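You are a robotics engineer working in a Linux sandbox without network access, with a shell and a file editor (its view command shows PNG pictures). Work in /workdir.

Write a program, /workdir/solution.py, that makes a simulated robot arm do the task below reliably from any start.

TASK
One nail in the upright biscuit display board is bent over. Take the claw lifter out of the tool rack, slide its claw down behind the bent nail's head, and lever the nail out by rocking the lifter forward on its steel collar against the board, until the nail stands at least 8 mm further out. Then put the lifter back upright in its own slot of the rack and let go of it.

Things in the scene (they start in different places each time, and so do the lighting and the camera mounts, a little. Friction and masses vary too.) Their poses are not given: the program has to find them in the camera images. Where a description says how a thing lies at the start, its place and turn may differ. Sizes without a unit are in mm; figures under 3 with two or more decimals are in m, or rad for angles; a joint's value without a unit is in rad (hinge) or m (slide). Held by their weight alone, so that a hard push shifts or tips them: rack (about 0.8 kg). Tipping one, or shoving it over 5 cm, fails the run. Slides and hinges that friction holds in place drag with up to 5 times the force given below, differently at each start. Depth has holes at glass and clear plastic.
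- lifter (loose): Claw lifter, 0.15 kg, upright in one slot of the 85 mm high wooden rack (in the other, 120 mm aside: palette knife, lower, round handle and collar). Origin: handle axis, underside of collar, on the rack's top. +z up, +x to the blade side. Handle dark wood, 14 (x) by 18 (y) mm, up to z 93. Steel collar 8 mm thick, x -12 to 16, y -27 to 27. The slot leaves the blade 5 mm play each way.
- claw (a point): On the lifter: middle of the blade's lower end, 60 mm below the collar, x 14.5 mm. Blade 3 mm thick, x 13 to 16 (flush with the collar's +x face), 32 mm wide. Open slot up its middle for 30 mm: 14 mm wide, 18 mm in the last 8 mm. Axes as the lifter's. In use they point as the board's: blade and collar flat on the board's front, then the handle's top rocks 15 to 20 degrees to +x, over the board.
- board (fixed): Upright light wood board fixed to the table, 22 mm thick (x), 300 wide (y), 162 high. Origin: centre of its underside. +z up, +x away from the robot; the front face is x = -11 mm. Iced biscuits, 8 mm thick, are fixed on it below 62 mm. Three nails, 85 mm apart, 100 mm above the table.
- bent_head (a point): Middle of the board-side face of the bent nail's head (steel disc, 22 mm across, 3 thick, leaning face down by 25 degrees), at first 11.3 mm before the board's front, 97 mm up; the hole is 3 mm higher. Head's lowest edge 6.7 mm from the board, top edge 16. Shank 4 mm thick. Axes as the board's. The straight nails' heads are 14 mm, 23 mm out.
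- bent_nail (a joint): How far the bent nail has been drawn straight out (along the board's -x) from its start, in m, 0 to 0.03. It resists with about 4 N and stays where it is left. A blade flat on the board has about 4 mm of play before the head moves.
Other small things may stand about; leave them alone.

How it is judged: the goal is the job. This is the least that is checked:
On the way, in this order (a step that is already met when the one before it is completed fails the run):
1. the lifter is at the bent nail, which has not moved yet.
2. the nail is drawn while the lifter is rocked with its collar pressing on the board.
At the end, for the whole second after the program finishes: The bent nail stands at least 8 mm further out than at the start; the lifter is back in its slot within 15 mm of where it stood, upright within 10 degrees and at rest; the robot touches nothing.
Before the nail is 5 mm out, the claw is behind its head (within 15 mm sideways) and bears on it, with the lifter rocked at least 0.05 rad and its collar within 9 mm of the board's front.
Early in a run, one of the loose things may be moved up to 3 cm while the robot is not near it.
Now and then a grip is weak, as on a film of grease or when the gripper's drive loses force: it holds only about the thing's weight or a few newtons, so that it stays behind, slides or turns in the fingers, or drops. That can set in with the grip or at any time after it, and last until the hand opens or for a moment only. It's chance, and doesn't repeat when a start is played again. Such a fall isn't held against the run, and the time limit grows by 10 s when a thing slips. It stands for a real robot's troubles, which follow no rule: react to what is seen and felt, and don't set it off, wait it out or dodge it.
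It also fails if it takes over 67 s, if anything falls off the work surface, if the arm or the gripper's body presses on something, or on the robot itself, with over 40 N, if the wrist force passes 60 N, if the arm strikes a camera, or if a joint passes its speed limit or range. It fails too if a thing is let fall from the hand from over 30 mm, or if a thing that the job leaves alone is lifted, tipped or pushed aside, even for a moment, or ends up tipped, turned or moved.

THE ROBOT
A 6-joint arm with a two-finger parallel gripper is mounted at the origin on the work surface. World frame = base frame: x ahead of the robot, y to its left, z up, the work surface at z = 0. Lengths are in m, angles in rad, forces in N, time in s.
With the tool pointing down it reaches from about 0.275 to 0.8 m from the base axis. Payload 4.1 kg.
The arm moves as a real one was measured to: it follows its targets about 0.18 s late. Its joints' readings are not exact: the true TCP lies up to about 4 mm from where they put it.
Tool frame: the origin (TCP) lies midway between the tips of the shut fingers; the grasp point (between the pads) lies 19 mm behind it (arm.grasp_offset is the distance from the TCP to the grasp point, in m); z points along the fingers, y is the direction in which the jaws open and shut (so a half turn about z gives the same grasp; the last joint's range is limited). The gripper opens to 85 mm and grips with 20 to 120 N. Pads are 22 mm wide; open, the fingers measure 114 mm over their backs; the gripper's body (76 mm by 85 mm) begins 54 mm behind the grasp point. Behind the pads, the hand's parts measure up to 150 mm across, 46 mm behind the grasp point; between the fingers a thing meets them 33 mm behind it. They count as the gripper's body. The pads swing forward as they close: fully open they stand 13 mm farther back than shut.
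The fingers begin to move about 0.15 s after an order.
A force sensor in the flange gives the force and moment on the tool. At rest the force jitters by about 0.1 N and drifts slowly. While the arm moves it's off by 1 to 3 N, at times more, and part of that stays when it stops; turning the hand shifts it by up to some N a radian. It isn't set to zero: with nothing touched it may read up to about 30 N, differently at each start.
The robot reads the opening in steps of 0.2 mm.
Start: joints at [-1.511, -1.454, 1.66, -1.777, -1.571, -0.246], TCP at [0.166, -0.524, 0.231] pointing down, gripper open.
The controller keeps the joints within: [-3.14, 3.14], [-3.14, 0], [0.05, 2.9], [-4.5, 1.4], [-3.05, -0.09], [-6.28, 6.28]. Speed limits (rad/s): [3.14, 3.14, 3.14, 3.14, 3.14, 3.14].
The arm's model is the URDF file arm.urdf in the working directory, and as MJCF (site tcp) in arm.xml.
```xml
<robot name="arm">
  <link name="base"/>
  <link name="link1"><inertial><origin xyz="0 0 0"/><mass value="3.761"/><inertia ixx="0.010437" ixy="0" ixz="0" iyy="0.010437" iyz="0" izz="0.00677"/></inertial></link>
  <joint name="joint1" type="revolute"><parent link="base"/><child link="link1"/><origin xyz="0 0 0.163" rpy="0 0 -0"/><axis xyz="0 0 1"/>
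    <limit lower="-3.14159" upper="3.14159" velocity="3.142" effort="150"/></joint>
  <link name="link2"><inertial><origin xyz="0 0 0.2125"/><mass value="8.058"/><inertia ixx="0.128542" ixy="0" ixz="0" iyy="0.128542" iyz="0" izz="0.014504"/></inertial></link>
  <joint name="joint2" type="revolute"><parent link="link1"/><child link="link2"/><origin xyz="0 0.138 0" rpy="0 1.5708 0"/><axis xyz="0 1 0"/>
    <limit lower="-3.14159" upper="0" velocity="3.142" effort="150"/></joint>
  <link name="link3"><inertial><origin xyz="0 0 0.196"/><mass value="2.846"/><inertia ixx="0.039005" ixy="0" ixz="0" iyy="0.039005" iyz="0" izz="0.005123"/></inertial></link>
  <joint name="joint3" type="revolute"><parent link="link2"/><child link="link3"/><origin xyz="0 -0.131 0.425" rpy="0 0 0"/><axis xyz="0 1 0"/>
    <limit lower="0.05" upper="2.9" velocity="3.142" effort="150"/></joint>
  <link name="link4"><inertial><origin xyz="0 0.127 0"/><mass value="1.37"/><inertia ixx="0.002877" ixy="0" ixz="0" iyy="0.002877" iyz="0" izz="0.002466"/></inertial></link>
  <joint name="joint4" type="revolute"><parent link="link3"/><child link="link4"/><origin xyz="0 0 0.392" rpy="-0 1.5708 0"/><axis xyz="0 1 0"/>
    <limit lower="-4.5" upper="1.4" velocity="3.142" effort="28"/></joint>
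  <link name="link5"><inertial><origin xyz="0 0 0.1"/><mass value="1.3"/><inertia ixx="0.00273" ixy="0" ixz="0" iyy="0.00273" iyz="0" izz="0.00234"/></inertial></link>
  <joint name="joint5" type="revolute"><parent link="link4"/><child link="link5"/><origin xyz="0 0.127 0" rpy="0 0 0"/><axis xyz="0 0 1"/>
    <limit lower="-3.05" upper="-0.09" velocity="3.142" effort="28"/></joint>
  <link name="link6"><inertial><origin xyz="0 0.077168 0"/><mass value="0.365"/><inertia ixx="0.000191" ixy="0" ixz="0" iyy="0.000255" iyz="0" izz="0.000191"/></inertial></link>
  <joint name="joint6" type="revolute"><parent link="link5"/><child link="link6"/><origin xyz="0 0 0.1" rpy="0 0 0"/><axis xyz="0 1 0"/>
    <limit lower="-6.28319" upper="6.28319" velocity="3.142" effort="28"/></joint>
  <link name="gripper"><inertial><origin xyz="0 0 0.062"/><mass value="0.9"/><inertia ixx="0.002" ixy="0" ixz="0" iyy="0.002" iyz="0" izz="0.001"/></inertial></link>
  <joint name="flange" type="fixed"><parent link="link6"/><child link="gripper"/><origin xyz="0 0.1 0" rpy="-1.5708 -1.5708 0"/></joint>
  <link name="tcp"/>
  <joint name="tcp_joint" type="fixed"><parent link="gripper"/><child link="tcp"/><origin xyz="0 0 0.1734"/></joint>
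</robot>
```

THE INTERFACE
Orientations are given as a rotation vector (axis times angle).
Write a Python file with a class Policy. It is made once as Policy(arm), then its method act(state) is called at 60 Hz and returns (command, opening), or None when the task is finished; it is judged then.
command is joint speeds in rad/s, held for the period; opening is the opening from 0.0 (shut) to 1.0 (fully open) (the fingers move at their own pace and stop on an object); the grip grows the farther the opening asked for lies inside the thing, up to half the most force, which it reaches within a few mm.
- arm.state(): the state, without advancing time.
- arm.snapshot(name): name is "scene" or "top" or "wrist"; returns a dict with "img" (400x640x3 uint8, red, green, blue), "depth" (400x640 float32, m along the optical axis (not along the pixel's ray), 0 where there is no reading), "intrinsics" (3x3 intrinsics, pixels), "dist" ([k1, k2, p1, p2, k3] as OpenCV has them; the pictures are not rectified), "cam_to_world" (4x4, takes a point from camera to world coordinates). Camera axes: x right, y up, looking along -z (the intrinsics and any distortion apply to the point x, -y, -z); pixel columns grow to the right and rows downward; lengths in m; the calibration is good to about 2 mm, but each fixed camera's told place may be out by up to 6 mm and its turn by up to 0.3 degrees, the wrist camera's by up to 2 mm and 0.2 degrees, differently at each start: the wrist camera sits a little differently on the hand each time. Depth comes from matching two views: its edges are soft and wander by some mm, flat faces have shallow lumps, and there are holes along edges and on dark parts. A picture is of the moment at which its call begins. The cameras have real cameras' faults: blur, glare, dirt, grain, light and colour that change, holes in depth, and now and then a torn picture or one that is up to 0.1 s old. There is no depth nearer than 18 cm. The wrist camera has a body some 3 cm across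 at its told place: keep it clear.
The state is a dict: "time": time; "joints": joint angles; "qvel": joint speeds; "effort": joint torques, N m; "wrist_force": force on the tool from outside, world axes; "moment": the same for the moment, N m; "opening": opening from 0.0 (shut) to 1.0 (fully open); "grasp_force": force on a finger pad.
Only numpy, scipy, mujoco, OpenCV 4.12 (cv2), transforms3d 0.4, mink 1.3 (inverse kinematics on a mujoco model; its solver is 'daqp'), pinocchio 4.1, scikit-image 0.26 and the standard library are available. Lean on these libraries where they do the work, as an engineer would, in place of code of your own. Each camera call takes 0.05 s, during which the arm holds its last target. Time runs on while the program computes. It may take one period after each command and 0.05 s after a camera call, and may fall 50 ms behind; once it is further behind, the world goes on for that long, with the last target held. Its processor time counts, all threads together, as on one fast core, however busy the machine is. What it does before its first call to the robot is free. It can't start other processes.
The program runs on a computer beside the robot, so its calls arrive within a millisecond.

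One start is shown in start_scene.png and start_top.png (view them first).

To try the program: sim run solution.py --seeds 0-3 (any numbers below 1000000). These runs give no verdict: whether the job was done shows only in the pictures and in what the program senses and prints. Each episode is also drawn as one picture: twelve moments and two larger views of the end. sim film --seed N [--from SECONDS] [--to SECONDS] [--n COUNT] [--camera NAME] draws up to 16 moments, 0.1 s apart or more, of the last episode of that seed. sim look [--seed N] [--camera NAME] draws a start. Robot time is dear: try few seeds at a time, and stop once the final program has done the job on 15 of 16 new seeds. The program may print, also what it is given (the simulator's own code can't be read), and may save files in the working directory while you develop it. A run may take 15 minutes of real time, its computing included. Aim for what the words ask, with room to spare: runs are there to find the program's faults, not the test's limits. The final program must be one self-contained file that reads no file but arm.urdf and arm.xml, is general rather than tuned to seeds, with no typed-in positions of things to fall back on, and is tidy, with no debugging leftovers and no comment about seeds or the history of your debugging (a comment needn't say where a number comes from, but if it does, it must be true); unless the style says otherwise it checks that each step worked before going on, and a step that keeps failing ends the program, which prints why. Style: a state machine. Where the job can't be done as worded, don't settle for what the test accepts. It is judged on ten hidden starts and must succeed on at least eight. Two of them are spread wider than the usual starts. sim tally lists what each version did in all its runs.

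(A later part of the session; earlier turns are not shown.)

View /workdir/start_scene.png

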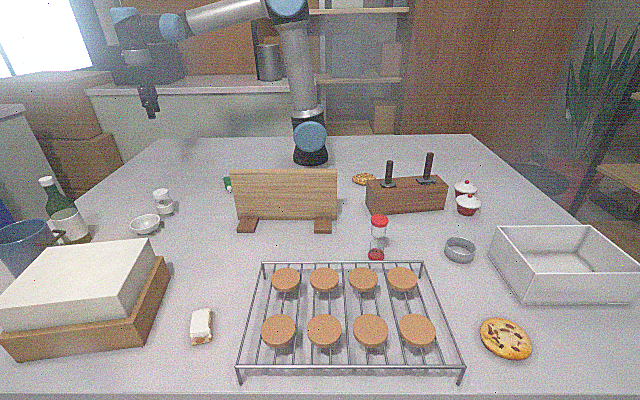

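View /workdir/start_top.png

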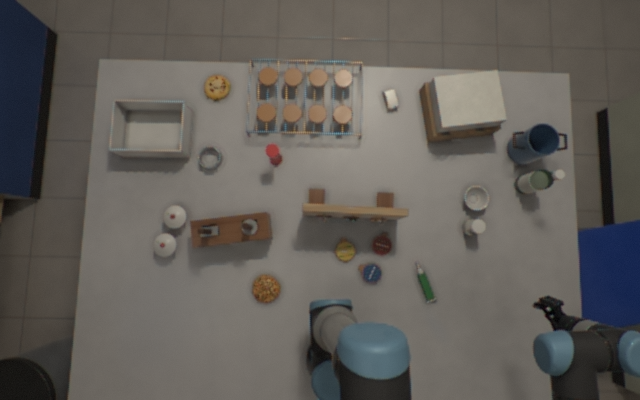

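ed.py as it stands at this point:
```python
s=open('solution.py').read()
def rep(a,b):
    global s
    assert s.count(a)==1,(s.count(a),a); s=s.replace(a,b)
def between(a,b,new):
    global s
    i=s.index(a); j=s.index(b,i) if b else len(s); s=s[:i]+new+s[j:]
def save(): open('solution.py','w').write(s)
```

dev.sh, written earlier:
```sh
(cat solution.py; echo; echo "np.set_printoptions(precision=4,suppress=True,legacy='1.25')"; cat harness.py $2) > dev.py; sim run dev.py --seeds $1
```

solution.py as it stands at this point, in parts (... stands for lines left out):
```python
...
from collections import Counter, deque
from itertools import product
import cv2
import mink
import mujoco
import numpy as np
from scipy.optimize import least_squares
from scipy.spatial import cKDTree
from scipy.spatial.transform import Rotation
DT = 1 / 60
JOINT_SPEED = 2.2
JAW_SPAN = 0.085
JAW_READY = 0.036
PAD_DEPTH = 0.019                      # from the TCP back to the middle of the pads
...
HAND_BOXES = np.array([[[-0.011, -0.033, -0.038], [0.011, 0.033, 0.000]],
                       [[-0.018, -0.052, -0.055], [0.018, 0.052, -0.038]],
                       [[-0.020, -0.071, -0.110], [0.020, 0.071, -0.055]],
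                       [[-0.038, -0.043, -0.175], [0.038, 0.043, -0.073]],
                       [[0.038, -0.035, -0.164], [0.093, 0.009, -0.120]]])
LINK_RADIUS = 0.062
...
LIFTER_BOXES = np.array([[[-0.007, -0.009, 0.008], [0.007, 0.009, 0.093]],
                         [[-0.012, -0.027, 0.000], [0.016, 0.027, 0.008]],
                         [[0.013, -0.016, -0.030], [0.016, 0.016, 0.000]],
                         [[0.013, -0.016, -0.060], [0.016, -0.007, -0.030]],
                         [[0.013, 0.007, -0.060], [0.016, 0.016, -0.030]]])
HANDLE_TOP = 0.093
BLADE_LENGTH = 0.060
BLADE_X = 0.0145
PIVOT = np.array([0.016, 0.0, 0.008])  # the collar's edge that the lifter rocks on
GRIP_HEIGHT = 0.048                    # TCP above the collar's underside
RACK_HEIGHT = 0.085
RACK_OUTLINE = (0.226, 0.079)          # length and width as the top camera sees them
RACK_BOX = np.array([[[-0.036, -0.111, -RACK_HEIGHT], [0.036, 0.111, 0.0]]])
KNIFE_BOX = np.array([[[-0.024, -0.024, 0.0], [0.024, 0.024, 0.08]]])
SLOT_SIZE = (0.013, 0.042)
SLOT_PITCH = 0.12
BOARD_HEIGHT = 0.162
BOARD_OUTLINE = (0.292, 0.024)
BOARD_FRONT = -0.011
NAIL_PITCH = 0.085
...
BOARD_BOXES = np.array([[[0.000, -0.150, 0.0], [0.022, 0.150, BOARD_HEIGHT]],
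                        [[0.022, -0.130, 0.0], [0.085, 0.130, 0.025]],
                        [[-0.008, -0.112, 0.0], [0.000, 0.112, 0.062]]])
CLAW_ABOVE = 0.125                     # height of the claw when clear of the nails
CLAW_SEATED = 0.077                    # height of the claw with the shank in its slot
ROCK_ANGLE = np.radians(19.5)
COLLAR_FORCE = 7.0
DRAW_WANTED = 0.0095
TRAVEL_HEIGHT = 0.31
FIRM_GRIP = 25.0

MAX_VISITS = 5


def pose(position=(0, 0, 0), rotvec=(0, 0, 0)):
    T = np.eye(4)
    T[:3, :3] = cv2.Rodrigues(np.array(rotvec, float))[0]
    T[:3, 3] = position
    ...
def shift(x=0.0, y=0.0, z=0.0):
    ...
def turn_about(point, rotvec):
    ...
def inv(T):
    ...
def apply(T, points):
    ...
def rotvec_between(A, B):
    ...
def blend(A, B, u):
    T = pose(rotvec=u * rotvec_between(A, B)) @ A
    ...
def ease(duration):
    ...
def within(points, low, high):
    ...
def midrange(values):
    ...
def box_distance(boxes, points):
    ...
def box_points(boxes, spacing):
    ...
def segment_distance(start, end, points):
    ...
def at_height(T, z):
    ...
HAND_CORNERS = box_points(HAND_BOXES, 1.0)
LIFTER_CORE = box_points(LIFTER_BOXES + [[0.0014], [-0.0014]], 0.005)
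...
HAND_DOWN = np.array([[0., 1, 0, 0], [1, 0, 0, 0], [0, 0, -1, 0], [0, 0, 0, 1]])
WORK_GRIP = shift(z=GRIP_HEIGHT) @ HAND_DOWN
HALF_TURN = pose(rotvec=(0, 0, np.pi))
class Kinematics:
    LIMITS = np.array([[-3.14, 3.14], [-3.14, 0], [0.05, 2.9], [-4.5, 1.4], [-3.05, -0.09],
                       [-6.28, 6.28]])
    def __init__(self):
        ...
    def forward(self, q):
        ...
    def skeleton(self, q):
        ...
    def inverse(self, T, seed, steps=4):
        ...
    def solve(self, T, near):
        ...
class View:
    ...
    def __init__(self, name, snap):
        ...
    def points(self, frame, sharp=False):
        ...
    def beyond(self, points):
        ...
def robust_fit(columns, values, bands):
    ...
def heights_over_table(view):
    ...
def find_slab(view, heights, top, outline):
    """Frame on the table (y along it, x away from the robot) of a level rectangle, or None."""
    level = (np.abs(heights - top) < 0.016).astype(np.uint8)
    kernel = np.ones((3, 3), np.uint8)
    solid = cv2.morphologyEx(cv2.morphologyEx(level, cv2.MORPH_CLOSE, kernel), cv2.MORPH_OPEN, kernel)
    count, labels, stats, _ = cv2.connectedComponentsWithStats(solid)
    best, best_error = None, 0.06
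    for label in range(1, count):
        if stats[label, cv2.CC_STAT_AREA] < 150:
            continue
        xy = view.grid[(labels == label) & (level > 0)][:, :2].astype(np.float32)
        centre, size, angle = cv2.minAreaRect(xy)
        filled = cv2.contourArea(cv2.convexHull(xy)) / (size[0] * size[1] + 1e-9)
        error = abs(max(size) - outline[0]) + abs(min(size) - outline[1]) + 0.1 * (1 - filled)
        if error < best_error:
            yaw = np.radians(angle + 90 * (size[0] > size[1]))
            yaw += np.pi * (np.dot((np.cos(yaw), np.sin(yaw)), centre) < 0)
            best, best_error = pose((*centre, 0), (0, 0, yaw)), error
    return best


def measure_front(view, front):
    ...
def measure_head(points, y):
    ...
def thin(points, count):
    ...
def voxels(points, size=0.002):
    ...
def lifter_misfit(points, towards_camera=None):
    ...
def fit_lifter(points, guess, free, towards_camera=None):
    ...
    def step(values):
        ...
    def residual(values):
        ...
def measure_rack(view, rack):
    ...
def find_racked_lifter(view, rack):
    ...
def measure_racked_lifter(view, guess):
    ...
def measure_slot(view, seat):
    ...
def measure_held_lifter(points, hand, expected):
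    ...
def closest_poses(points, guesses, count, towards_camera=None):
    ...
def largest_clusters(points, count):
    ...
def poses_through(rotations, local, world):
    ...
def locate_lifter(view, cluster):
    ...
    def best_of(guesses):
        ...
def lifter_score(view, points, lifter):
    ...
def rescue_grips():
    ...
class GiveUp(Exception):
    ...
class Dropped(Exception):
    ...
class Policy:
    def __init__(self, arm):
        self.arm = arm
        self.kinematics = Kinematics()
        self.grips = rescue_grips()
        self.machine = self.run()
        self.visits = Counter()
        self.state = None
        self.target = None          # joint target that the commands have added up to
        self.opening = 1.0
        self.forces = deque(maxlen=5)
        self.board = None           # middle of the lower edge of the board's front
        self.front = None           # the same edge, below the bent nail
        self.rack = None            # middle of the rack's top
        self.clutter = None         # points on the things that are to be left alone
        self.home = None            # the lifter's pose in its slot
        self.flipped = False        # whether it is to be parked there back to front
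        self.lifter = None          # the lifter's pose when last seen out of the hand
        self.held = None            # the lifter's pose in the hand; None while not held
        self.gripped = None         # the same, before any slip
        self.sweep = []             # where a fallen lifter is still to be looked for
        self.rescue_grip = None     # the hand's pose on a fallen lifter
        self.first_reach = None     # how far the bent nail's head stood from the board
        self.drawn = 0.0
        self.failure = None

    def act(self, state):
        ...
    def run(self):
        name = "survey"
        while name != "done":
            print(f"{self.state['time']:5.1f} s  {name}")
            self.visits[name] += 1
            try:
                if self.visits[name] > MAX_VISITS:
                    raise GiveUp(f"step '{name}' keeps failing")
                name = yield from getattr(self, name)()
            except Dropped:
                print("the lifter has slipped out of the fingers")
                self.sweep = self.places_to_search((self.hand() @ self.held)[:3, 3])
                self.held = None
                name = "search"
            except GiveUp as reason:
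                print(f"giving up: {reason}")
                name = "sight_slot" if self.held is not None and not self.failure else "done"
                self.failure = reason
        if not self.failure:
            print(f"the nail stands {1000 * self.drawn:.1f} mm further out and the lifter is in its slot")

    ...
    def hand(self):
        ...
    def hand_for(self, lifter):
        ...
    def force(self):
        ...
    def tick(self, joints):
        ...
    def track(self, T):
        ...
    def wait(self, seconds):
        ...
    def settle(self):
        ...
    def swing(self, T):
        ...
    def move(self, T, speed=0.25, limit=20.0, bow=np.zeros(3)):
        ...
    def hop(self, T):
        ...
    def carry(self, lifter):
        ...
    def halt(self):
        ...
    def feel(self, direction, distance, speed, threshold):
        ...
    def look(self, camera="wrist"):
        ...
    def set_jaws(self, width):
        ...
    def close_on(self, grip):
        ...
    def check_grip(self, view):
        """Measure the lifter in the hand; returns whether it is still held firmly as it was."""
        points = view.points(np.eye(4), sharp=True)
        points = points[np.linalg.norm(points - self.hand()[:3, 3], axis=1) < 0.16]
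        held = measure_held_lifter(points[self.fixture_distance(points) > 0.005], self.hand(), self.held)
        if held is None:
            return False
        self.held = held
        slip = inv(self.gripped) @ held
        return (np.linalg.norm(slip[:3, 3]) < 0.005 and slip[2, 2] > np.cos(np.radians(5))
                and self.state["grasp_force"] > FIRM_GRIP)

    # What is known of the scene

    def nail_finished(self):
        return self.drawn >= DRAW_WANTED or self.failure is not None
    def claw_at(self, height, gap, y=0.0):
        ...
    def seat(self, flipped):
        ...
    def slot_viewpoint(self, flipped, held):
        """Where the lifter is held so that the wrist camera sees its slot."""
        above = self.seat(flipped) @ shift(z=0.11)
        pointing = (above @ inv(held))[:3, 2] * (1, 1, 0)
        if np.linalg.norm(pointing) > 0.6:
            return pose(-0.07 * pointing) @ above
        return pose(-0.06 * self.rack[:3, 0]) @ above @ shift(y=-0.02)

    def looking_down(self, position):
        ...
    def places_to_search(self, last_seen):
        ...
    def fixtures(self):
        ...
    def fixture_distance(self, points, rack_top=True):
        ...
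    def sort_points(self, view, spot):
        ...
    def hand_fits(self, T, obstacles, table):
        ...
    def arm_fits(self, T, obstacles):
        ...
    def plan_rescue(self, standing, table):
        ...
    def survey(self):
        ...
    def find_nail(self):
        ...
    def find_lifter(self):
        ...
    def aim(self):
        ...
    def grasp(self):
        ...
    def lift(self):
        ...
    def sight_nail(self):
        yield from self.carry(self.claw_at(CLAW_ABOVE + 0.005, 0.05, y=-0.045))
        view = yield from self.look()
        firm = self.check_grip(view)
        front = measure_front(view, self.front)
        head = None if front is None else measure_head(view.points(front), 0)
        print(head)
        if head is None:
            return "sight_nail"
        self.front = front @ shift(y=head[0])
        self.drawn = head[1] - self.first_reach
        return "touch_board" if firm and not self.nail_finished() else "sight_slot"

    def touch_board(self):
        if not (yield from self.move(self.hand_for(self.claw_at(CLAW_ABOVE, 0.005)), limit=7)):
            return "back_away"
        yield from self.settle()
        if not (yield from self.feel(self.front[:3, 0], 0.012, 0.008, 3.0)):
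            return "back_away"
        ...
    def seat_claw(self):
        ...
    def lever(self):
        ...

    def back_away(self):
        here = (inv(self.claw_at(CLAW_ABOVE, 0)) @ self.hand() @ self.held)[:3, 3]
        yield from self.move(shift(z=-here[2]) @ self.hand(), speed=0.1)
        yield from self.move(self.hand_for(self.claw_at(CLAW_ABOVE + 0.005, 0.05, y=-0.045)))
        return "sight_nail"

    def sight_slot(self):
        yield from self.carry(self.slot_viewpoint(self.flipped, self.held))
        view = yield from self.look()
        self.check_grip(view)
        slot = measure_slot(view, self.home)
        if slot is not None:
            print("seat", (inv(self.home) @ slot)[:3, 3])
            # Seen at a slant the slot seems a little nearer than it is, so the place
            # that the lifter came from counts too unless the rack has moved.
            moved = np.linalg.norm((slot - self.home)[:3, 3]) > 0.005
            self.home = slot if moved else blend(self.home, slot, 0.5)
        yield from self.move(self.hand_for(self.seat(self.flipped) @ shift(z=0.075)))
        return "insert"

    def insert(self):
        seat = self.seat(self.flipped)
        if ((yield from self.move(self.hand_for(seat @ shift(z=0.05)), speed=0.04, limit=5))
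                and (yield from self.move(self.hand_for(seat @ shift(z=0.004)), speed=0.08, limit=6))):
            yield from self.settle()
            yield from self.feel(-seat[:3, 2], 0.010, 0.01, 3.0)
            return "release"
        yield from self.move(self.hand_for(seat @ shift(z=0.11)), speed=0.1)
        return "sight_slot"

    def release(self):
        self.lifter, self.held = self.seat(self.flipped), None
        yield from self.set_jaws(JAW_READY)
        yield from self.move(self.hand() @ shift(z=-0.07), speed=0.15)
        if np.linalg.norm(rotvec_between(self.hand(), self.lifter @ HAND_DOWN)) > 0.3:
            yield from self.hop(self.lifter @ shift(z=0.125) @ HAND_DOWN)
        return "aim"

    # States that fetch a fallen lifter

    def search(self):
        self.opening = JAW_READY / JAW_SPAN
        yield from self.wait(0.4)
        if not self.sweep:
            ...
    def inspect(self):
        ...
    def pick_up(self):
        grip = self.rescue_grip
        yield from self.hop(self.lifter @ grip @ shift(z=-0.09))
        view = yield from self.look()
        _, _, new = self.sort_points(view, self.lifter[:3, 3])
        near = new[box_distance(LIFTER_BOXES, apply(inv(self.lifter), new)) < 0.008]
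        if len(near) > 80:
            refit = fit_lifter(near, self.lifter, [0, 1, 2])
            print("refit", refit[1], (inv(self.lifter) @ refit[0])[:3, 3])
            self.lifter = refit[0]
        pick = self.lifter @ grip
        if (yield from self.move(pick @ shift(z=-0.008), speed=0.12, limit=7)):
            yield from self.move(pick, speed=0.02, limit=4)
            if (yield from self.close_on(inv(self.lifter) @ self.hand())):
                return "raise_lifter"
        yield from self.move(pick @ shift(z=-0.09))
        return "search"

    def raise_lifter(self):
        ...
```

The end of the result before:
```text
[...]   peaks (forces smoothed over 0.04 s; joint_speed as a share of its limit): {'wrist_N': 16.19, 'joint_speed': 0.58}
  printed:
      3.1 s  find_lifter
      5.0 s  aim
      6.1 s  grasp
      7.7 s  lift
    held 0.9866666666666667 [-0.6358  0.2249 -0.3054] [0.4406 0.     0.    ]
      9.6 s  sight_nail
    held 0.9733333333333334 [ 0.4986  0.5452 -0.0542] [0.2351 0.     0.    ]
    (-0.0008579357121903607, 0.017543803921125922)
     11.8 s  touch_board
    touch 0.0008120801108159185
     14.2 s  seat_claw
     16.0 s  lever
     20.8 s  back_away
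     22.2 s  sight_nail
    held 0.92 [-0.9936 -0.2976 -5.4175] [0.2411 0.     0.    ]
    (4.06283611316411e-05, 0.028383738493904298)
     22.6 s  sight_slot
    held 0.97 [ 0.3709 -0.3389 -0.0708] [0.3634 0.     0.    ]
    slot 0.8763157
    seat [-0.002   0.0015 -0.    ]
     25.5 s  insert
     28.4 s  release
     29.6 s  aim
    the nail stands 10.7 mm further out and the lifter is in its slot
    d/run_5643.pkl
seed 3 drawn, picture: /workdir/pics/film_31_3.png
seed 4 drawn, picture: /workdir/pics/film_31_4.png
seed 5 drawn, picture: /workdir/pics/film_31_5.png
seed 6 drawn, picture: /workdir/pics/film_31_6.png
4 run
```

```bash
cd /workdir; python3 - <<'E'
from ed import *
rep("MAX_VISITS = 5","""# Sideways offsets tried in turn when the blade misses its slot.
SLOT_NUDGES = ((0, 0), (0.004, 0), (-0.004, 0), (0, 0.004), (0, -0.004))
MAX_VISITS = 6
MAX_DRAWS = 3""")
rep("> MAX_VISITS:","> (MAX_DRAWS if name == \"touch_board\" else MAX_VISITS):")
rep('''            yaw = np.radians(angle + 90 * (size[0] > size[1]))
            yaw += np.pi * (np.dot((np.cos(yaw), np.sin(yaw)), centre) < 0)
''','''            yaw = np.radians((angle + 90 * (size[0] > size[1]) + 90) % 180 - 90)
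''')
rep("pose(-0.07 * pointing)","pose(-0.03 * pointing)")
between("    def sight_slot","    def release",'''    def sight_slot(self):
        yield from self.carry(self.slot_viewpoint(self.flipped, self.held))
        view = yield from self.look()
        before = self.held
        self.check_grip(view)
        if np.linalg.norm((self.held - before)[:3, 3]) > 0.004:
            self.misses = 0
        slot = measure_slot(view, self.home)
        if slot is not None:
            print("seat", (inv(self.home) @ slot)[:3, 3])
            offset = (slot - self.home)[:3, 3]
            if np.linalg.norm(offset) > 0.005:
                self.home, self.rack, self.misses = slot, pose(offset) @ self.rack, 0
            else:
                # Seen at a slant, the slot seems a little nearer than it is.
                self.home = blend(self.home, slot, 0.4)
        return "insert"

    def insert(self):
        seat = self.seat(self.flipped) @ shift(*SLOT_NUDGES[self.misses % len(SLOT_NUDGES)])
        if apply(inv(seat), (self.hand() @ self.held)[:3, 3])[2] > 0.07:
            yield from self.move(self.hand_for(seat @ shift(z=0.072)))
        if ((yield from self.move(self.hand_for(seat @ shift(z=0.053)), speed=0.03, limit=5))
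                and (yield from self.move(self.hand_for(seat @ shift(z=0.004)), speed=0.055, limit=6))):
            yield from self.settle()
            yield from self.feel(-seat[:3, 2], 0.010, 0.01, 3.0)
            self.misses = 0
            return "release"
        self.misses += 1
        yield from self.move(self.hand_for(seat @ shift(z=0.11)), speed=0.1, limit=60)
        return "sight_slot"

''')
rep("        self.flipped = False        #","        self.misses = 0             # failed tries in a row to enter it\n        self.flipped = False        #")
rep("yield from self.move(shift(z=-here[2]) @ self.hand(), speed=0.1)","yield from self.move(shift(z=-here[2]) @ self.hand(), speed=0.1, limit=40)")
save()
E
cat > sab2.py <<'E'

def sabotage(s,st,r):
    k=int(abs(s.log[0][0]['wrist_force'][0])*1000)
    if s.visits['touch_board']==1 and not hasattr(s,'a'): s.a=1; s.front=s.front@shift(y=.0105)
    return r
_ms=measure_slot; _n=[0]
def measure_slot(v,h):
    _n[0]+=1; r=_ms(v,h)
    return r@shift(x=-.008) if _n[0]==1 else r
E
sh dev.sh 9-10 sab2.py | cut -c1-150 | grep -v -e '{-1' -e survey -e held
```

```text
seed 9: ran (42.18 s)
  peaks (forces smoothed over 0.04 s; joint_speed as a share of its limit): {'wrist_N': 24.14, 'joint_speed': 0.61}
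  printed:
      0.7 s  find_nail
      3.2 s  find_lifter
      5.3 s  aim
      6.5 s  grasp
      8.1 s  lift
     10.0 s  sight_nail
    (-0.0005056366734525917, 0.018087679602173966)
     12.8 s  touch_board
    touch 0.00044340665505576704
     15.2 s  seat_claw
     16.6 s  back_away
     17.8 s  sight_nail
    (-0.010838197845296289, 0.017880091738039842)
     18.2 s  touch_board
    touch 0.0006840757432703588
     20.6 s  seat_claw
     22.4 s  lever
     27.2 s  back_away
     28.6 s  sight_nail
    (0.0007037294715196538, 0.03061440838686764)
     29.0 s  sight_slot
    slot 0.8398398
    seat [-0.0097  0.0017  0.    ]
     31.8 s  insert
     34.1 s  sight_slot
    slot 0.81766886
    seat [ 0.0075  0.0005 -0.0001]
     35.1 s  insert
     38.9 s  release
     40.2 s  aim
    the nail stands 13.1 mm further out and the lifter is in its slot
    d/run_5747.pkl
seed 10: ran (41.02 s)
  peaks (forces smoothed over 0.04 s; joint_speed as a share of its limit): {'wrist_N': 28.91, 'joint_speed': 0.55}
  printed:
      0.7 s  find_nail
      2.9 s  find_lifter
      4.7 s  aim
      5.9 s  grasp
      7.5 s  lift
      9.4 s  sight_nail
    (-0.00047886959738329543, 0.01820313709902767)
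     11.8 s  touch_board
    touch 0.0004656709967992218
     14.2 s  seat_claw
     15.7 s  back_away
     16.9 s  sight_nail
    (-0.009976164923166152, 0.01800706177604896)
     17.3 s  touch_board
    touch 0.0009752266255909062
     19.7 s  seat_claw
     21.6 s  lever
     26.3 s  back_away
     27.8 s  sight_nail
    (-0.000666237889833853, 0.03041062088539273)
     28.1 s  sight_slot
    slot 0.8378954
    seat [-0.01    0.0007 -0.0002]
     30.6 s  insert
     33.0 s  sight_slot
    slot 0.8770297
    seat [ 0.008   0.0005 -0.0001]
     33.9 s  insert
     37.8 s  release
     39.0 s  aim
    the nail stands 12.2 mm further out and the lifter is in its slot
    d/run_3899.pkl
seed 9 drawn, picture: /workdir/pics/film_33_9.png
seed 10 drawn, picture: /workdir/pics/film_33_10.png
2 run
```

```bash
cd /workdir; cp solution.py v2_debug.py; python3 - <<'E'
from ed import *
import ed,re
ed.s=re.sub(r'^ *print\(("(held|slot|seat|touch|search|inspect|plan|refit)",|heads\)|head\)).*\n','',ed.s,flags=re.M)
rep('''            refit = fit_lifter(near, self.lifter, [0, 1, 2])
            self.lifter = refit[0]
''','''            self.lifter = fit_lifter(near, self.lifter, [0, 1, 2])[0]
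''')
rep('''        if held is None:
            return False
        self.held = held
        slip = inv(self.gripped) @ held
        return (np.linalg.norm(slip[:3, 3]) < 0.005 and slip[2, 2] > np.cos(np.radians(5))
                and self.state["grasp_force"] > FIRM_GRIP)
''','''        if held is None:
            return False
        self.held = held
        slip = inv(self.gripped) @ held
        slid, turned = np.linalg.norm(slip[:3, 3]), np.degrees(np.arccos(min(1.0, slip[2, 2])))
        firm = slid < 0.005 and turned < 5 and self.state["grasp_force"] > FIRM_GRIP
        if not firm:
            print(f"weak grip: slid {1000 * slid:.0f} mm, turned {turned:.0f} degrees, "
                  f"{self.state['grasp_force']:.0f} N on the pads")
        return firm
''')
save()
E
cat solution.py; grep -n print solution.py; awk 'length>120' solution.py
```

```text
"""Lever the bent nail out of the display board with the claw lifter, then rack the lifter.

Policy is a state machine. Each state is a generator that yields one joint target per
control period and returns the name of the next state. Poses are 4x4 matrices; units are
m, rad, N and s.
"""
from collections import Counter, deque
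from itertools import product

import cv2
import mink
import mujoco
import numpy as np
from scipy.optimize import least_squares
from scipy.spatial import cKDTree
from scipy.spatial.transform import Rotation

DT = 1 / 60
JOINT_SPEED = 2.2
JAW_SPAN = 0.085
JAW_READY = 0.036
PAD_DEPTH = 0.019                      # from the TCP back to the middle of the pads

# Boxes (low corner, high corner) round the hand at JAW_READY, in the tool frame:
# fingers, lower links, upper links, body, camera.
HAND_BOXES = np.array([[[-0.011, -0.033, -0.038], [0.011, 0.033, 0.000]],
                       [[-0.018, -0.052, -0.055], [0.018, 0.052, -0.038]],
                       [[-0.020, -0.071, -0.110], [0.020, 0.071, -0.055]],
                       [[-0.038, -0.043, -0.175], [0.038, 0.043, -0.073]],
                       [[0.038, -0.035, -0.164], [0.093, 0.009, -0.120]]])
LINK_RADIUS = 0.062

# The lifter as boxes in its own frame: handle, collar, blade, the blade's two prongs.
LIFTER_BOXES = np.array([[[-0.007, -0.009, 0.008], [0.007, 0.009, 0.093]],
                         [[-0.012, -0.027, 0.000], [0.016, 0.027, 0.008]],
                         [[0.013, -0.016, -0.030], [0.016, 0.016, 0.000]],
                         [[0.013, -0.016, -0.060], [0.016, -0.007, -0.030]],
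                         [[0.013, 0.007, -0.060], [0.016, 0.016, -0.030]]])
HANDLE_TOP = 0.093
BLADE_LENGTH = 0.060
BLADE_X = 0.0145
PIVOT = np.array([0.016, 0.0, 0.008])  # the collar's edge that the lifter rocks on
GRIP_HEIGHT = 0.048                    # TCP above the collar's underside

RACK_HEIGHT = 0.085
RACK_OUTLINE = (0.226, 0.079)          # length and width as the top camera sees them
RACK_BOX = np.array([[[-0.036, -0.111, -RACK_HEIGHT], [0.036, 0.111, 0.0]]])
KNIFE_BOX = np.array([[[-0.024, -0.024, 0.0], [0.024, 0.024, 0.08]]])
SLOT_SIZE = (0.013, 0.042)
SLOT_PITCH = 0.12
BOARD_HEIGHT = 0.162
BOARD_OUTLINE = (0.292, 0.024)
BOARD_FRONT = -0.011
NAIL_PITCH = 0.085
# The board from the middle of its front's lower edge: panel, feet, biscuits.
BOARD_BOXES = np.array([[[0.000, -0.150, 0.0], [0.022, 0.150, BOARD_HEIGHT]],
                        [[0.022, -0.130, 0.0], [0.085, 0.130, 0.025]],
                        [[-0.008, -0.112, 0.0], [0.000, 0.112, 0.062]]])

CLAW_ABOVE = 0.125                     # height of the claw when clear of the nails
CLAW_SEATED = 0.077                    # height of the claw with the shank in its slot
ROCK_ANGLE = np.radians(19.5)
COLLAR_FORCE = 7.0
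DRAW_WANTED = 0.0095
TRAVEL_HEIGHT = 0.31
FIRM_GRIP = 25.0

# Sideways offsets tried in turn when the blade misses its slot.
SLOT_NUDGES = ((0, 0), (0.004, 0), (-0.004, 0), (0, 0.004), (0, -0.004))
MAX_VISITS = 6
MAX_DRAWS = 3


def pose(position=(0, 0, 0), rotvec=(0, 0, 0)):
    T = np.eye(4)
    T[:3, :3] = cv2.Rodrigues(np.array(rotvec, float))[0]
    T[:3, 3] = position
    return T


def shift(x=0.0, y=0.0, z=0.0):
    return pose((x, y, z))


def turn_about(point, rotvec):
    return pose(point, rotvec) @ pose(-np.asarray(point))


def inv(T):
    return np.linalg.inv(T)


def apply(T, points):
    return points @ T[:3, :3].T + T[:3, 3]


def rotvec_between(A, B):
    return Rotation.from_matrix(B[:3, :3] @ A[:3, :3].T).as_rotvec()


def blend(A, B, u):
    T = pose(rotvec=u * rotvec_between(A, B)) @ A
    T[:3, 3] = (1 - u) * A[:3, 3] + u * B[:3, 3]
    return T


def ease(duration):
    """Minimum-jerk progress from 0 to 1, one value per period."""
    u = np.linspace(0, 1, int(duration / DT) + 1)[1:]
    return u ** 3 * (10 - 15 * u + 6 * u * u)


def within(points, low, high):
    return points[np.all((points > low) & (points < high), axis=1)]


def midrange(values):
    return np.mean(np.percentile(values, [3, 97]))


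def box_distance(boxes, points):
    """Signed distance of each point to the nearest of the boxes."""
    q = np.maximum(boxes[:, :1] - points, points - boxes[:, 1:])
    return (np.linalg.norm(np.maximum(q, 0), axis=2) + np.minimum(q.max(axis=2), 0)).min(axis=0)


def box_points(boxes, spacing):
    """Points over the faces of the boxes, corners included."""
    faces = []
    for low, high in boxes:
        axes = [np.linspace(a, b, int((b - a) / spacing) + 2) for a, b in zip(low, high)]
        grid = np.stack(np.meshgrid(*axes), axis=-1).reshape(-1, 3)
        faces.append(grid[np.any((grid == low) | (grid == high), axis=1)])
    return np.concatenate(faces)


def segment_distance(start, end, points):
    along = ((points - start) @ (end - start) / np.sum((end - start) ** 2)).clip(0, 1)
    return np.linalg.norm(points - start - np.outer(along, end - start), axis=1)


def at_height(T, z):
    return shift(z=z - T[2, 3]) @ T


HAND_CORNERS = box_points(HAND_BOXES, 1.0)
LIFTER_CORE = box_points(LIFTER_BOXES + [[0.0014], [-0.0014]], 0.005)

# Hand pointing down with the jaws along x and the wrist camera on the +y side.
HAND_DOWN = np.array([[0., 1, 0, 0], [1, 0, 0, 0], [0, 0, -1, 0], [0, 0, 0, 1]])
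WORK_GRIP = shift(z=GRIP_HEIGHT) @ HAND_DOWN
HALF_TURN = pose(rotvec=(0, 0, np.pi))


class Kinematics:
    LIMITS = np.array([[-3.14, 3.14], [-3.14, 0], [0.05, 2.9], [-4.5, 1.4], [-3.05, -0.09],
                       [-6.28, 6.28]])

    def __init__(self):
        self.config = mink.Configuration(mujoco.MjModel.from_xml_path("arm.xml"))
        self.task = mink.FrameTask("tcp", "site", position_cost=1.0, orientation_cost=0.3)

    def forward(self, q):
        self.config.update(q)
        return self.config.get_transform_frame_to_world("tcp", "site").as_matrix()

    def skeleton(self, q):
        """Ends of the upper arm, and the chain of points from the elbow to the flange."""
        self.config.update(q)
        data = self.config.data
        shoulder = data.body("link2")
        upper_arm = shoulder.xpos + np.outer([0, 0.425], shoulder.xmat.reshape(3, 3)[:, 2])
        return upper_arm, np.array([data.body(name).xpos for name in ("link3", "link4", "link5", "link6", "gripper")])

    def inverse(self, T, seed, steps=4):
        self.config.update(seed)
        self.task.set_target(mink.SE3.from_matrix(T))
        for _ in range(steps):
            dq = mink.solve_ik(self.config, [self.task], 1.0, "daqp", damping=1e-7)
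            size = np.abs(dq).max()
            self.config.integrate_inplace(dq, min(1.0, 0.4 / (size + 1e-12)))
            if size < 1e-3:
                break
        return self.config.q.copy()

    def solve(self, T, near):
        """Elbow-up joints for T with the last joint close to `near`, or None."""
        q = np.array([np.arctan2(T[1, 3], T[0, 3]) - 0.25, -1.45, 1.66, -1.78, -1.57, 0.0])
        q[5] = -rotvec_between(self.forward(q), T)[2]
        start = self.forward(q)
        for u in (0.25, 0.5, 0.75, 1.0):
            q = self.inverse(blend(start, T, u), q, steps=8)
        turns = q[5] + 2 * np.pi * np.arange(-1, 2)
        turns = turns[np.abs(turns) < 5.5]
        q[5] = turns[np.argmin(np.abs(turns - near[5]))]
        inside = np.all((q > self.LIMITS[:, 0] + 0.1) & (q < self.LIMITS[:, 1] - 0.1))
        return q if inside and np.abs(self.forward(q) - T).max() < 1e-3 else None


class View:
    """One camera snapshot as points in the world."""
    rays = {}

    def __init__(self, name, snap):
        self.intrinsics = np.array(snap["intrinsics"], float)
        self.dist = np.array(snap["dist"], float)
        self.camera = np.array(snap["cam_to_world"], float)
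        self.depth = snap["depth"]
        if name not in self.rays:
            rows, cols = self.depth.shape
            pixels = np.dstack(np.meshgrid(np.arange(cols), np.arange(rows))).astype(np.float32)
            xy = cv2.undistortPoints(pixels.reshape(-1, 1, 2), self.intrinsics, self.dist)
            self.rays[name] = np.dstack([xy.reshape(rows, cols, 2), np.ones((rows, cols))]) * [1, -1, -1]
        self.grid = apply(self.camera, self.rays[name] * self.depth[..., None])
        self.valid = self.depth > 0

    def points(self, frame, sharp=False):
        """Points in `frame`; `sharp` leaves out those smeared across depth edges."""
        keep = self.valid
        if sharp:
            kernel = np.ones((3, 3), np.uint8)
            nearest = cv2.erode(np.where(keep, self.depth, np.float32(9)), kernel)
            keep = keep & (cv2.dilate(self.depth, kernel) - nearest < 0.007)
        return apply(inv(frame), self.grid[keep])

    def beyond(self, points):
        """How far past each world point the camera sees; NaN without a reading."""
        local = apply(inv(self.camera), points) * [1, -1, -1]
        x, y = (local[:, :2] / local[:, 2:]).T
        k1, k2, p1, p2, k3 = self.dist
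        r2 = x * x + y * y
        radial = 1 + r2 * (k1 + r2 * (k2 + r2 * k3))
        bent = np.c_[x * radial + 2 * p1 * x * y + p2 * (r2 + 2 * x * x),
                     y * radial + 2 * p2 * x * y + p1 * (r2 + 2 * y * y), np.ones(len(x))]
        u, v = np.rint(bent @ self.intrinsics[:2].T).astype(int).T
        rows, cols = self.depth.shape
        seen = self.depth[v.clip(0, rows - 1), u.clip(0, cols - 1)]
        known = (u >= 0) & (u < cols) & (v >= 0) & (v < rows) & (seen > 0)
        return np.where(known, seen - local[:, 2], np.nan)


def robust_fit(columns, values, bands):
    """Linear fit that keeps the values within ever narrower bands of it."""
    error = values - np.median(values)
    for band in bands:
        near = np.abs(error) <= max(band, np.percentile(np.abs(error), 20))
        coefficients = np.linalg.lstsq(columns[near], values[near], rcond=None)[0]
        error = values - columns @ coefficients
    return coefficients


def heights_over_table(view):
    table = within(view.grid[::4, ::4][view.valid[::4, ::4]], (0.1, -0.6, -0.03), (0.9, 0.6, 0.03))
    plane = robust_fit(np.c_[table[:, :2], np.ones(len(table))], table[:, 2], (0.008, 0.005, 0.004))
    return np.where(view.valid, view.grid[..., 2] - view.grid[..., :2] @ plane[:2] - plane[2], -1)


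def find_slab(view, heights, top, outline):
    """Frame on the table (y along it, x away from the robot) of a level rectangle, or None."""
    level = (np.abs(heights - top) < 0.016).astype(np.uint8)
    kernel = np.ones((3, 3), np.uint8)
    solid = cv2.morphologyEx(cv2.morphologyEx(level, cv2.MORPH_CLOSE, kernel), cv2.MORPH_OPEN, kernel)
    count, labels, stats, _ = cv2.connectedComponentsWithStats(solid)
    best, best_error = None, 0.06
    for label in range(1, count):
        if stats[label, cv2.CC_STAT_AREA] < 150:
            continue
        xy = view.grid[(labels == label) & (level > 0)][:, :2].astype(np.float32)
        centre, size, angle = cv2.minAreaRect(xy)
        filled = cv2.contourArea(cv2.convexHull(xy)) / (size[0] * size[1] + 1e-9)
        error = abs(max(size) - outline[0]) + abs(min(size) - outline[1]) + 0.1 * (1 - filled)
        if error < best_error:
            yaw = np.radians((angle + 90 * (size[0] > size[1]) + 90) % 180 - 90)
            best, best_error = pose((*centre, 0), (0, 0, yaw)), error
    return best


def measure_front(view, front):
    """Refine a frame that lies on the board's front at table height; None if not seen."""
    points = within(view.points(front), (-0.025, -0.13, 0.11), (0.04, 0.13, 0.18))
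    face = points[(points[:, 2] > 0.116) & (points[:, 2] < 0.150)]
    if len(face) < 300:
        return None
    x, slope = robust_fit(np.c_[np.ones(len(face)), face[:, 1]], face[:, 0], (0.006, 0.002, 0.001))
    fix = pose((x, 0, 0), (0, 0, -np.arctan(slope)))
    top = within(apply(inv(fix), points), (0.004, -0.1, 0.15), (0.018, 0.1, 0.18))
    if len(top) < 100:
        return None
    return front @ fix @ shift(z=np.median(top[:, 2]) - BOARD_HEIGHT)


def measure_head(points, y):
    """(y, reach from the board) of the nail's head near y, or None."""
    nail = within(points, (-0.055, y - 0.03, 0.097), (-0.008, y + 0.03, 0.112))
    if len(nail) < 15:
        return None
    nail = nail[np.abs(nail[:, 1] - np.median(nail[:, 1])) < 0.015]
    reach = np.percentile(-nail[:, 0], 96)
    head = nail[-nail[:, 0] > reach - 0.006]
    return midrange(head[:, 1]), reach


def thin(points, count):
    return points[np.linspace(0, len(points) - 1, min(count, len(points))).astype(int)]


def voxels(points, size=0.002):
    """One point per cell, so that faces seen at a slant count as much as the others."""
    cells = np.floor(points / size).astype(np.int64) @ [1 << 32, 1 << 16, 1]
    return points[np.unique(cells, return_index=True)[1]]


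def lifter_misfit(points, towards_camera=None):
    """Distance of points in the lifter's frame from its surface.

    Given the direction to the camera, it grows for points that the lifter would hide."""
    distance = box_distance(LIFTER_BOXES, points)
    if towards_camera is None:
        return distance
    hidden = np.minimum(box_distance(LIFTER_BOXES, points + 0.002 * towards_camera),
                        box_distance(LIFTER_BOXES, points + 0.006 * towards_camera))
    return np.abs(distance) + 2 * np.maximum(-hidden, 0)


def fit_lifter(points, guess, free, towards_camera=None):
    """Fit the lifter to points, varying the `free` ones of x, y, z, roll, pitch, yaw.

    Returns its pose and the share of the points that lie on it."""
    local = apply(inv(guess), thin(points, 300))

    def step(values):
        delta = np.zeros(6)
        delta[free] = values
        return pose(delta[:3] * 0.001, delta[3:] * 0.025)

    def residual(values):
        T = step(values)
        direction = None if towards_camera is None else towards_camera @ (guess @ T)[:3, :3]
        return np.r_[1000 * lifter_misfit((local - T[:3, 3]) @ T[:3, :3], direction), 0.03 * values]

    fit = least_squares(residual, np.zeros(len(free)), loss="cauchy", f_scale=1.5, max_nfev=20, ftol=2e-3)
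    return guess @ step(fit.x), np.mean(np.abs(fit.fun[:len(local)]) < 1.5)


def measure_rack(view, rack):
    """Refine the rack's frame (on its top face) from above; None if not seen."""
    points = within(view.points(rack, sharp=True), (-0.08, -0.16, -0.012), (0.08, 0.16, 0.012))
    if len(points) < 2000:
        return None
    height = np.median(points[:, 2])
    top = thin(points[np.abs(points[:, 2] - height) < 0.002], 6000)
    cell = 0.003
    index = ((top[:, :2] + (0.08, 0.16)) / cell).astype(int)
    image = np.zeros(index.max(axis=0) + 1, np.uint8)
    image[tuple(index.T)] = 1
    labels = cv2.connectedComponents(image)[1][tuple(index.T)]
    top = top[labels == np.bincount(labels).argmax()]
    centre, _, angle = cv2.minAreaRect(top[:, :2].astype(np.float32))
    return rack @ pose((*centre, height), (0, 0, np.radians((angle + 45) % 90 - 45)))


def find_racked_lifter(view, rack):
    """Rough pose of the tool whose handle is as tall as the lifter's, or None."""
< truncated lines 364-746 >
... is new there."""
        points = view.points(np.eye(4), sharp=True)
        away = np.linalg.norm((points - spot)[:, :2], axis=1)
        low = np.abs(points[:, 2]) < 0.012
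        table = np.median(points[low & (away <= max(0.06, np.percentile(away[low], 5))), 2])
        points = points[(away < 0.25) & (points[:, 2] < 0.26)]
        standing = voxels(points[points[:, 2] > table + 0.004])
        known = cKDTree(self.clutter * (1, 1, 1.5)).query(standing * (1, 1, 1.5), distance_upper_bound=0.011)[0] < np.inf
        return table, standing, standing[~known & (self.fixture_distance(standing) > 0.004)]

    def hand_fits(self, T, obstacles, table):
        near = obstacles[np.linalg.norm(obstacles - T[:3, 3], axis=1) < 0.21]
        return (apply(T, HAND_CORNERS)[:, 2].min() > table + 0.0015
                and not np.any(box_distance(HAND_BOXES, apply(inv(T), near)) < 0.002))

    def arm_fits(self, T, obstacles):
        q = self.kinematics.solve(T, self.target)
        if q is None or not -2.8 < q[4] < -0.35:
            return False
        upper_arm, chain = self.kinematics.skeleton(q)
        hand = np.r_[apply(T, HAND_CORNERS), chain[-2:]]
        return (chain[:, 2].min() > LINK_RADIUS + 0.01
                and all(segment_distance(a, b, obstacles).min() > LINK_RADIUS for a, b in zip(chain, chain[1:]))
                and segment_distance(*chain[:2], hand).min() > LINK_RADIUS
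                and segment_distance(*upper_arm, hand).min() > LINK_RADIUS + 0.015
                and segment_distance(*upper_arm, chain[-3:]).min() > 2 * LINK_RADIUS
                and np.linalg.norm(hand[:, :2], axis=1).min() > 0.15)

    def plan_rescue(self, standing, table):
        """(grip, flipped) that both picks the fallen lifter up and stands it in its slot, or None."""
        fixed = np.concatenate([apply(frame, box_points(boxes, 0.008)) for frame, boxes in self.fixtures()])
        others = standing[box_distance(LIFTER_BOXES, apply(inv(self.lifter), standing)) > 0.008]
        at_pick = np.r_[fixed, voxels(others, 0.005)]
        at_rack = np.r_[fixed, self.clutter]
        for grip in self.grips:
            pick = self.lifter @ grip
            if pick[2, 2] > -0.6 or not self.hand_fits(pick, at_pick, table):
                continue
            back = pick @ shift(z=-0.09)
            way_in = [pick @ shift(z=-0.04), back, shift(z=0.06) @ back, at_height(back, TRAVEL_HEIGHT)]
            if not all(self.hand_fits(T, at_pick, table) and self.arm_fits(T, at_rack) for T in [pick] + way_in):
                continue
            for flipped in (False, True):
                place, sight = self.seat(flipped) @ grip, self.slot_viewpoint(flipped, inv(grip)) @ grip
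                way_out = [place, place @ shift(z=-0.07), sight, at_height(sight, TRAVEL_HEIGHT)]
                if all(self.hand_fits(T, at_rack, table) and self.arm_fits(T, at_rack) for T in way_out):
                    return grip, flipped
        return None

    # States of the job

    def survey(self):
        view = yield from self.look("top")
        heights = heights_over_table(view)
        board = find_slab(view, heights, BOARD_HEIGHT, BOARD_OUTLINE)
        rack = find_slab(view, heights, RACK_HEIGHT, RACK_OUTLINE)
        if board is None or rack is None:
            return "survey"
        self.board = board @ shift(x=BOARD_FRONT)
        self.rack = rack @ shift(z=RACK_HEIGHT)
        tops = np.dstack([view.grid[..., :2], heights])[(heights > 0.006) & (heights < 0.22)]
        for frame, boxes in ((self.board, BOARD_BOXES), (self.rack, RACK_BOX)):
            tops = tops[box_distance(boxes, apply(inv(frame), tops * (1, 1, 0))) > 0.02]
        tops = tops[np.linalg.norm(tops[:, :2], axis=1) > 0.22]   # not the arm's own base
        self.clutter = voxels(np.concatenate([tops * (1, 1, k) for k in (1, 0.75, 0.5, 0.25)]), 0.006)
        yield from self.move(shift(z=0.05) @ self.hand())
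        return "find_nail"

    def find_nail(self):
        retry = self.visits["find_nail"] - 1
        yield from self.swing(self.board @ shift(-0.065 - 0.01 * retry, -0.037 + 0.01 * retry * (-1) ** retry, 0.255)
                              @ HAND_DOWN)
        view = yield from self.look()
        front = measure_front(view, self.board)
        if front is None:
            return "find_nail"
        points = view.points(front)
        heads = {k: measure_head(points, k * NAIL_PITCH) for k in (-1, 0, 1)}
        if None in heads.values():
            return "find_nail"
        # The bent nail's head is closer to the board than the others.
        bent, second, _ = sorted(heads, key=lambda k: heads[k][1])
        if heads[second][1] - heads[bent][1] < 0.003:
            return "find_nail"
        y, self.first_reach = heads[bent]
        self.front = front @ shift(y=y)
        board = self.front @ shift(y=-bent * NAIL_PITCH)
        self.clutter += (board - self.board)[:3, 3]
        self.board = board
        return "find_lifter"

    def find_lifter(self):
        yield from self.swing(self.rack @ shift(0, -0.025, 0.2) @ HAND_DOWN)
        view = yield from self.look()
        rack = measure_rack(view, self.rack)
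        if rack is None:
            return "find_lifter"
        self.rack = rack
        lifter = find_racked_lifter(view, rack)
        if lifter is None:
            self.sweep = self.places_to_search(rack[:3, 3])
            return "find_lifter" if self.home is None else "search"
        self.lifter = lifter
        return "aim"

    def aim(self):
        self.opening = JAW_READY / JAW_SPAN
        yield from self.move(self.lifter @ shift(z=0.125) @ HAND_DOWN)
        view = yield from self.look()
        lifter = measure_racked_lifter(view, self.lifter)
        if lifter is None:
            return "find_lifter"
        change = inv(self.lifter) @ lifter
        self.lifter = lifter
        if np.linalg.norm(change[:3, 3]) > 0.008:
            return "find_lifter"
        if self.home is None:
            self.home = lifter
        if self.nail_finished() and np.linalg.norm((lifter - self.home)[:3, 3]) < 0.009:
            return "done"
        return "grasp" if change[0, 0] > 0 else "aim"

    def grasp(self):
        above = self.hand()
        if (yield from self.move(self.lifter @ WORK_GRIP, speed=0.15, limit=8)):
            if (yield from self.close_on(WORK_GRIP)):
                self.flipped = False
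                return "lift"
        yield from self.move(above)
        return "find_lifter"

    def lift(self):
        yield from self.move(self.hand_for(self.lifter @ shift(z=0.085)), speed=0.15)
        view = yield from self.look()
        if not self.check_grip(view):
            self.flipped = self.lifter[:3, 0] @ self.home[:3, 0] < 0
            return "insert"
        self.gripped = self.held
        yield from self.move(pose(-0.06 * self.rack[:3, 0] + (0, 0, 0.025)) @ self.hand())
        return "sight_slot" if self.nail_finished() else "sight_nail"

    def sight_nail(self):
        yield from self.carry(self.claw_at(CLAW_ABOVE + 0.005, 0.05, y=-0.045))
        view = yield from self.look()
        firm = self.check_grip(view)
        front = measure_front(view, self.front)
        head = None if front is None else measure_head(view.points(front), 0)
        if head is None:
            return "sight_nail"
        self.front = front @ shift(y=head[0])
        self.drawn = head[1] - self.first_reach
        return "touch_board" if firm and not self.nail_finished() else "sight_slot"

    def touch_board(self):
        if not (yield from self.move(self.hand_for(self.claw_at(CLAW_ABOVE, 0.005)), limit=7)):
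            return "back_away"
        yield from self.settle()
        if not (yield from self.feel(self.front[:3, 0], 0.012, 0.008, 3.0)):
            return "back_away"
        error = (inv(self.claw_at(CLAW_ABOVE, 0)) @ self.hand() @ self.held)[0, 3]
        if error < -0.003:
            return "back_away"
        self.front = self.front @ shift(x=error)
        yield from self.move(self.hand_for(self.claw_at(CLAW_ABOVE, 0.0015)))
        return "seat_claw"

    def seat_claw(self):
        seated = yield from self.move(self.hand_for(self.claw_at(CLAW_SEATED, 0.0015)), speed=0.035, limit=6)
        yield from self.settle()
        return "lever" if seated else "back_away"

    def lever(self):
        """Rock about the collar's edge, giving way along the board's normal to keep it pressed on."""
        rest, gap = self.force(), 0.0
        angles = np.r_[np.zeros(35), ROCK_ANGLE * ease(2.4), np.full(15, ROCK_ANGLE),
                       ROCK_ANGLE * (1 - ease(1.2))]
        for angle in angles:
            pressing = (rest - self.force()) @ self.front[:3, 0]
            gap = np.clip(gap + 0.0004 * (pressing - COLLAR_FORCE) * DT, -0.008, 0.004)
            rocked = self.claw_at(CLAW_SEATED, gap) @ turn_about(PIVOT, (0, angle, 0))
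            yield from self.track(self.hand_for(rocked))
            if np.linalg.norm(self.force() - rest) > 35:
                yield from self.halt()
                break
        yield from self.move(self.hand_for(self.claw_at(CLAW_SEATED, 0.002)), limit=50)
        return "back_away"

    def back_away(self):
        here = (inv(self.claw_at(CLAW_ABOVE, 0)) @ self.hand() @ self.held)[:3, 3]
        yield from self.move(shift(z=-here[2]) @ self.hand(), speed=0.1, limit=40)
        yield from self.move(self.hand_for(self.claw_at(CLAW_ABOVE + 0.005, 0.05, y=-0.045)))
        return "sight_nail"

    def sight_slot(self):
        yield from self.carry(self.slot_viewpoint(self.flipped, self.held))
        view = yield from self.look()
        before = self.held
        self.check_grip(view)
        if np.linalg.norm((self.held - before)[:3, 3]) > 0.004:
            self.misses = 0
        slot = measure_slot(view, self.home)
        if slot is not None:
            offset = (slot - self.home)[:3, 3]
            if np.linalg.norm(offset) > 0.005:
                self.home, self.rack, self.misses = slot, pose(offset) @ self.rack, 0
            else:
                # Seen at a slant, the slot seems a little nearer than it is.
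                self.home = blend(self.home, slot, 0.4)
        return "insert"

    def insert(self):
        seat = self.seat(self.flipped) @ shift(*SLOT_NUDGES[self.misses % len(SLOT_NUDGES)])
        if apply(inv(seat), (self.hand() @ self.held)[:3, 3])[2] > 0.07:
            yield from self.move(self.hand_for(seat @ shift(z=0.072)))
        if ((yield from self.move(self.hand_for(seat @ shift(z=0.053)), speed=0.03, limit=5))
                and (yield from self.move(self.hand_for(seat @ shift(z=0.004)), speed=0.055, limit=6))):
            yield from self.settle()
            yield from self.feel(-seat[:3, 2], 0.010, 0.01, 3.0)
            self.misses = 0
            return "release"
        self.misses += 1
        yield from self.move(self.hand_for(seat @ shift(z=0.11)), speed=0.1, limit=60)
        return "sight_slot"

    def release(self):
        self.lifter, self.held = self.seat(self.flipped), None
        yield from self.set_jaws(JAW_READY)
        yield from self.move(self.hand() @ shift(z=-0.07), speed=0.15)
        if np.linalg.norm(rotvec_between(self.hand(), self.lifter @ HAND_DOWN)) > 0.3:
            yield from self.hop(self.lifter @ shift(z=0.125) @ HAND_DOWN)
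        return "aim"

    # States that fetch a fallen lifter

    def search(self):
        self.opening = JAW_READY / JAW_SPAN
        yield from self.wait(0.4)
        if not self.sweep:
            raise GiveUp("the lifter cannot be found")
        spot = self.sweep.pop(0)
        yield from self.hop(self.looking_down((*spot[:2], TRAVEL_HEIGHT)))
        view = yield from self.look()
        if find_racked_lifter(view, self.rack) is not None:
            return "find_lifter"
        _, _, new = self.sort_points(view, spot)
        for cluster in largest_clusters(new, 3):
            score, lifter = locate_lifter(view, cluster)
            if score > 0.3:
                self.lifter = lifter
                self.sweep.insert(0, spot)
                return "inspect"
        return "search"

    def inspect(self):
        middle = apply(self.lifter, np.array([0, 0, 0.03]))
        spot = middle + self.board[:3, :2] @ (-0.04, -0.01)
        yield from self.move(self.looking_down((*spot[:2], max(0.2, middle[2] + 0.13))))
        view = yield from self.look()
        table, standing, new = self.sort_points(view, middle)
        near = new[np.linalg.norm(new - middle, axis=1) < 0.1]
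        score, lifter = locate_lifter(view, near) if len(near) > 80 else (0, None)
        if score < 0.45:
            return "search"
        if abs(lifter[2, 1]) < 0.12 and abs(lifter[2, 0]) > 0.9:
            # Lying on a long edge of its collar, which is therefore level.
            lifter = lifter @ pose(rotvec=(0, 0, np.arctan(lifter[2, 1] / lifter[2, 0])))
        self.lifter = lifter
        plan = self.plan_rescue(standing, table)
        if plan is None:
            raise GiveUp("the fallen lifter lies where the hand cannot take it")
        self.rescue_grip, self.flipped = plan
        return "pick_up"

    def pick_up(self):
        grip = self.rescue_grip
        yield from self.hop(self.lifter @ grip @ shift(z=-0.09))
        view = yield from self.look()
        _, _, new = self.sort_points(view, self.lifter[:3, 3])
        near = new[box_distance(LIFTER_BOXES, apply(inv(self.lifter), new)) < 0.008]
        if len(near) > 80:
            self.lifter = fit_lifter(near, self.lifter, [0, 1, 2])[0]
        pick = self.lifter @ grip
        if (yield from self.move(pick @ shift(z=-0.008), speed=0.12, limit=7)):
            yield from self.move(pick, speed=0.02, limit=4)
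            if (yield from self.close_on(inv(self.lifter) @ self.hand())):
                return "raise_lifter"
        yield from self.move(pick @ shift(z=-0.09))
        return "search"

    def raise_lifter(self):
        upright = self.lifter[2, 2] > 0.7
        way_out = 0.06 * self.lifter[:3, 2] if upright else (0, 0, 0.06) - 0.03 * self.hand()[:3, 2]
        yield from self.move(pose(way_out) @ self.hand(), speed=0.1)
        if np.allclose(self.rescue_grip, WORK_GRIP) and not self.nail_finished():
            return "sight_nail"
        return "sight_slot"
562:            print(f"{self.state['time']:5.1f} s  {name}")
569:                print("the lifter has slipped out of the fingers")
574:                print(f"giving up: {reason}")
578:            print(f"the nail stands {1000 * self.drawn:.1f} mm further out and the lifter is in its slot")
706:            print(f"weak grip: slid {1000 * slid:.0f} mm, turned {turned:.0f} degrees, "
        cost = abs(tilt) + 40 * (tilt < 0) + 5 * (spin > 0) + 1000 * (PAD_DEPTH - depth) + 500 * abs(height - GRIP_HEIGHT - PAD_DEPTH)
        known = cKDTree(self.clutter * (1, 1, 1.5)).query(standing * (1, 1, 1.5), distance_upper_bound=0.011)[0] < np.inf
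```

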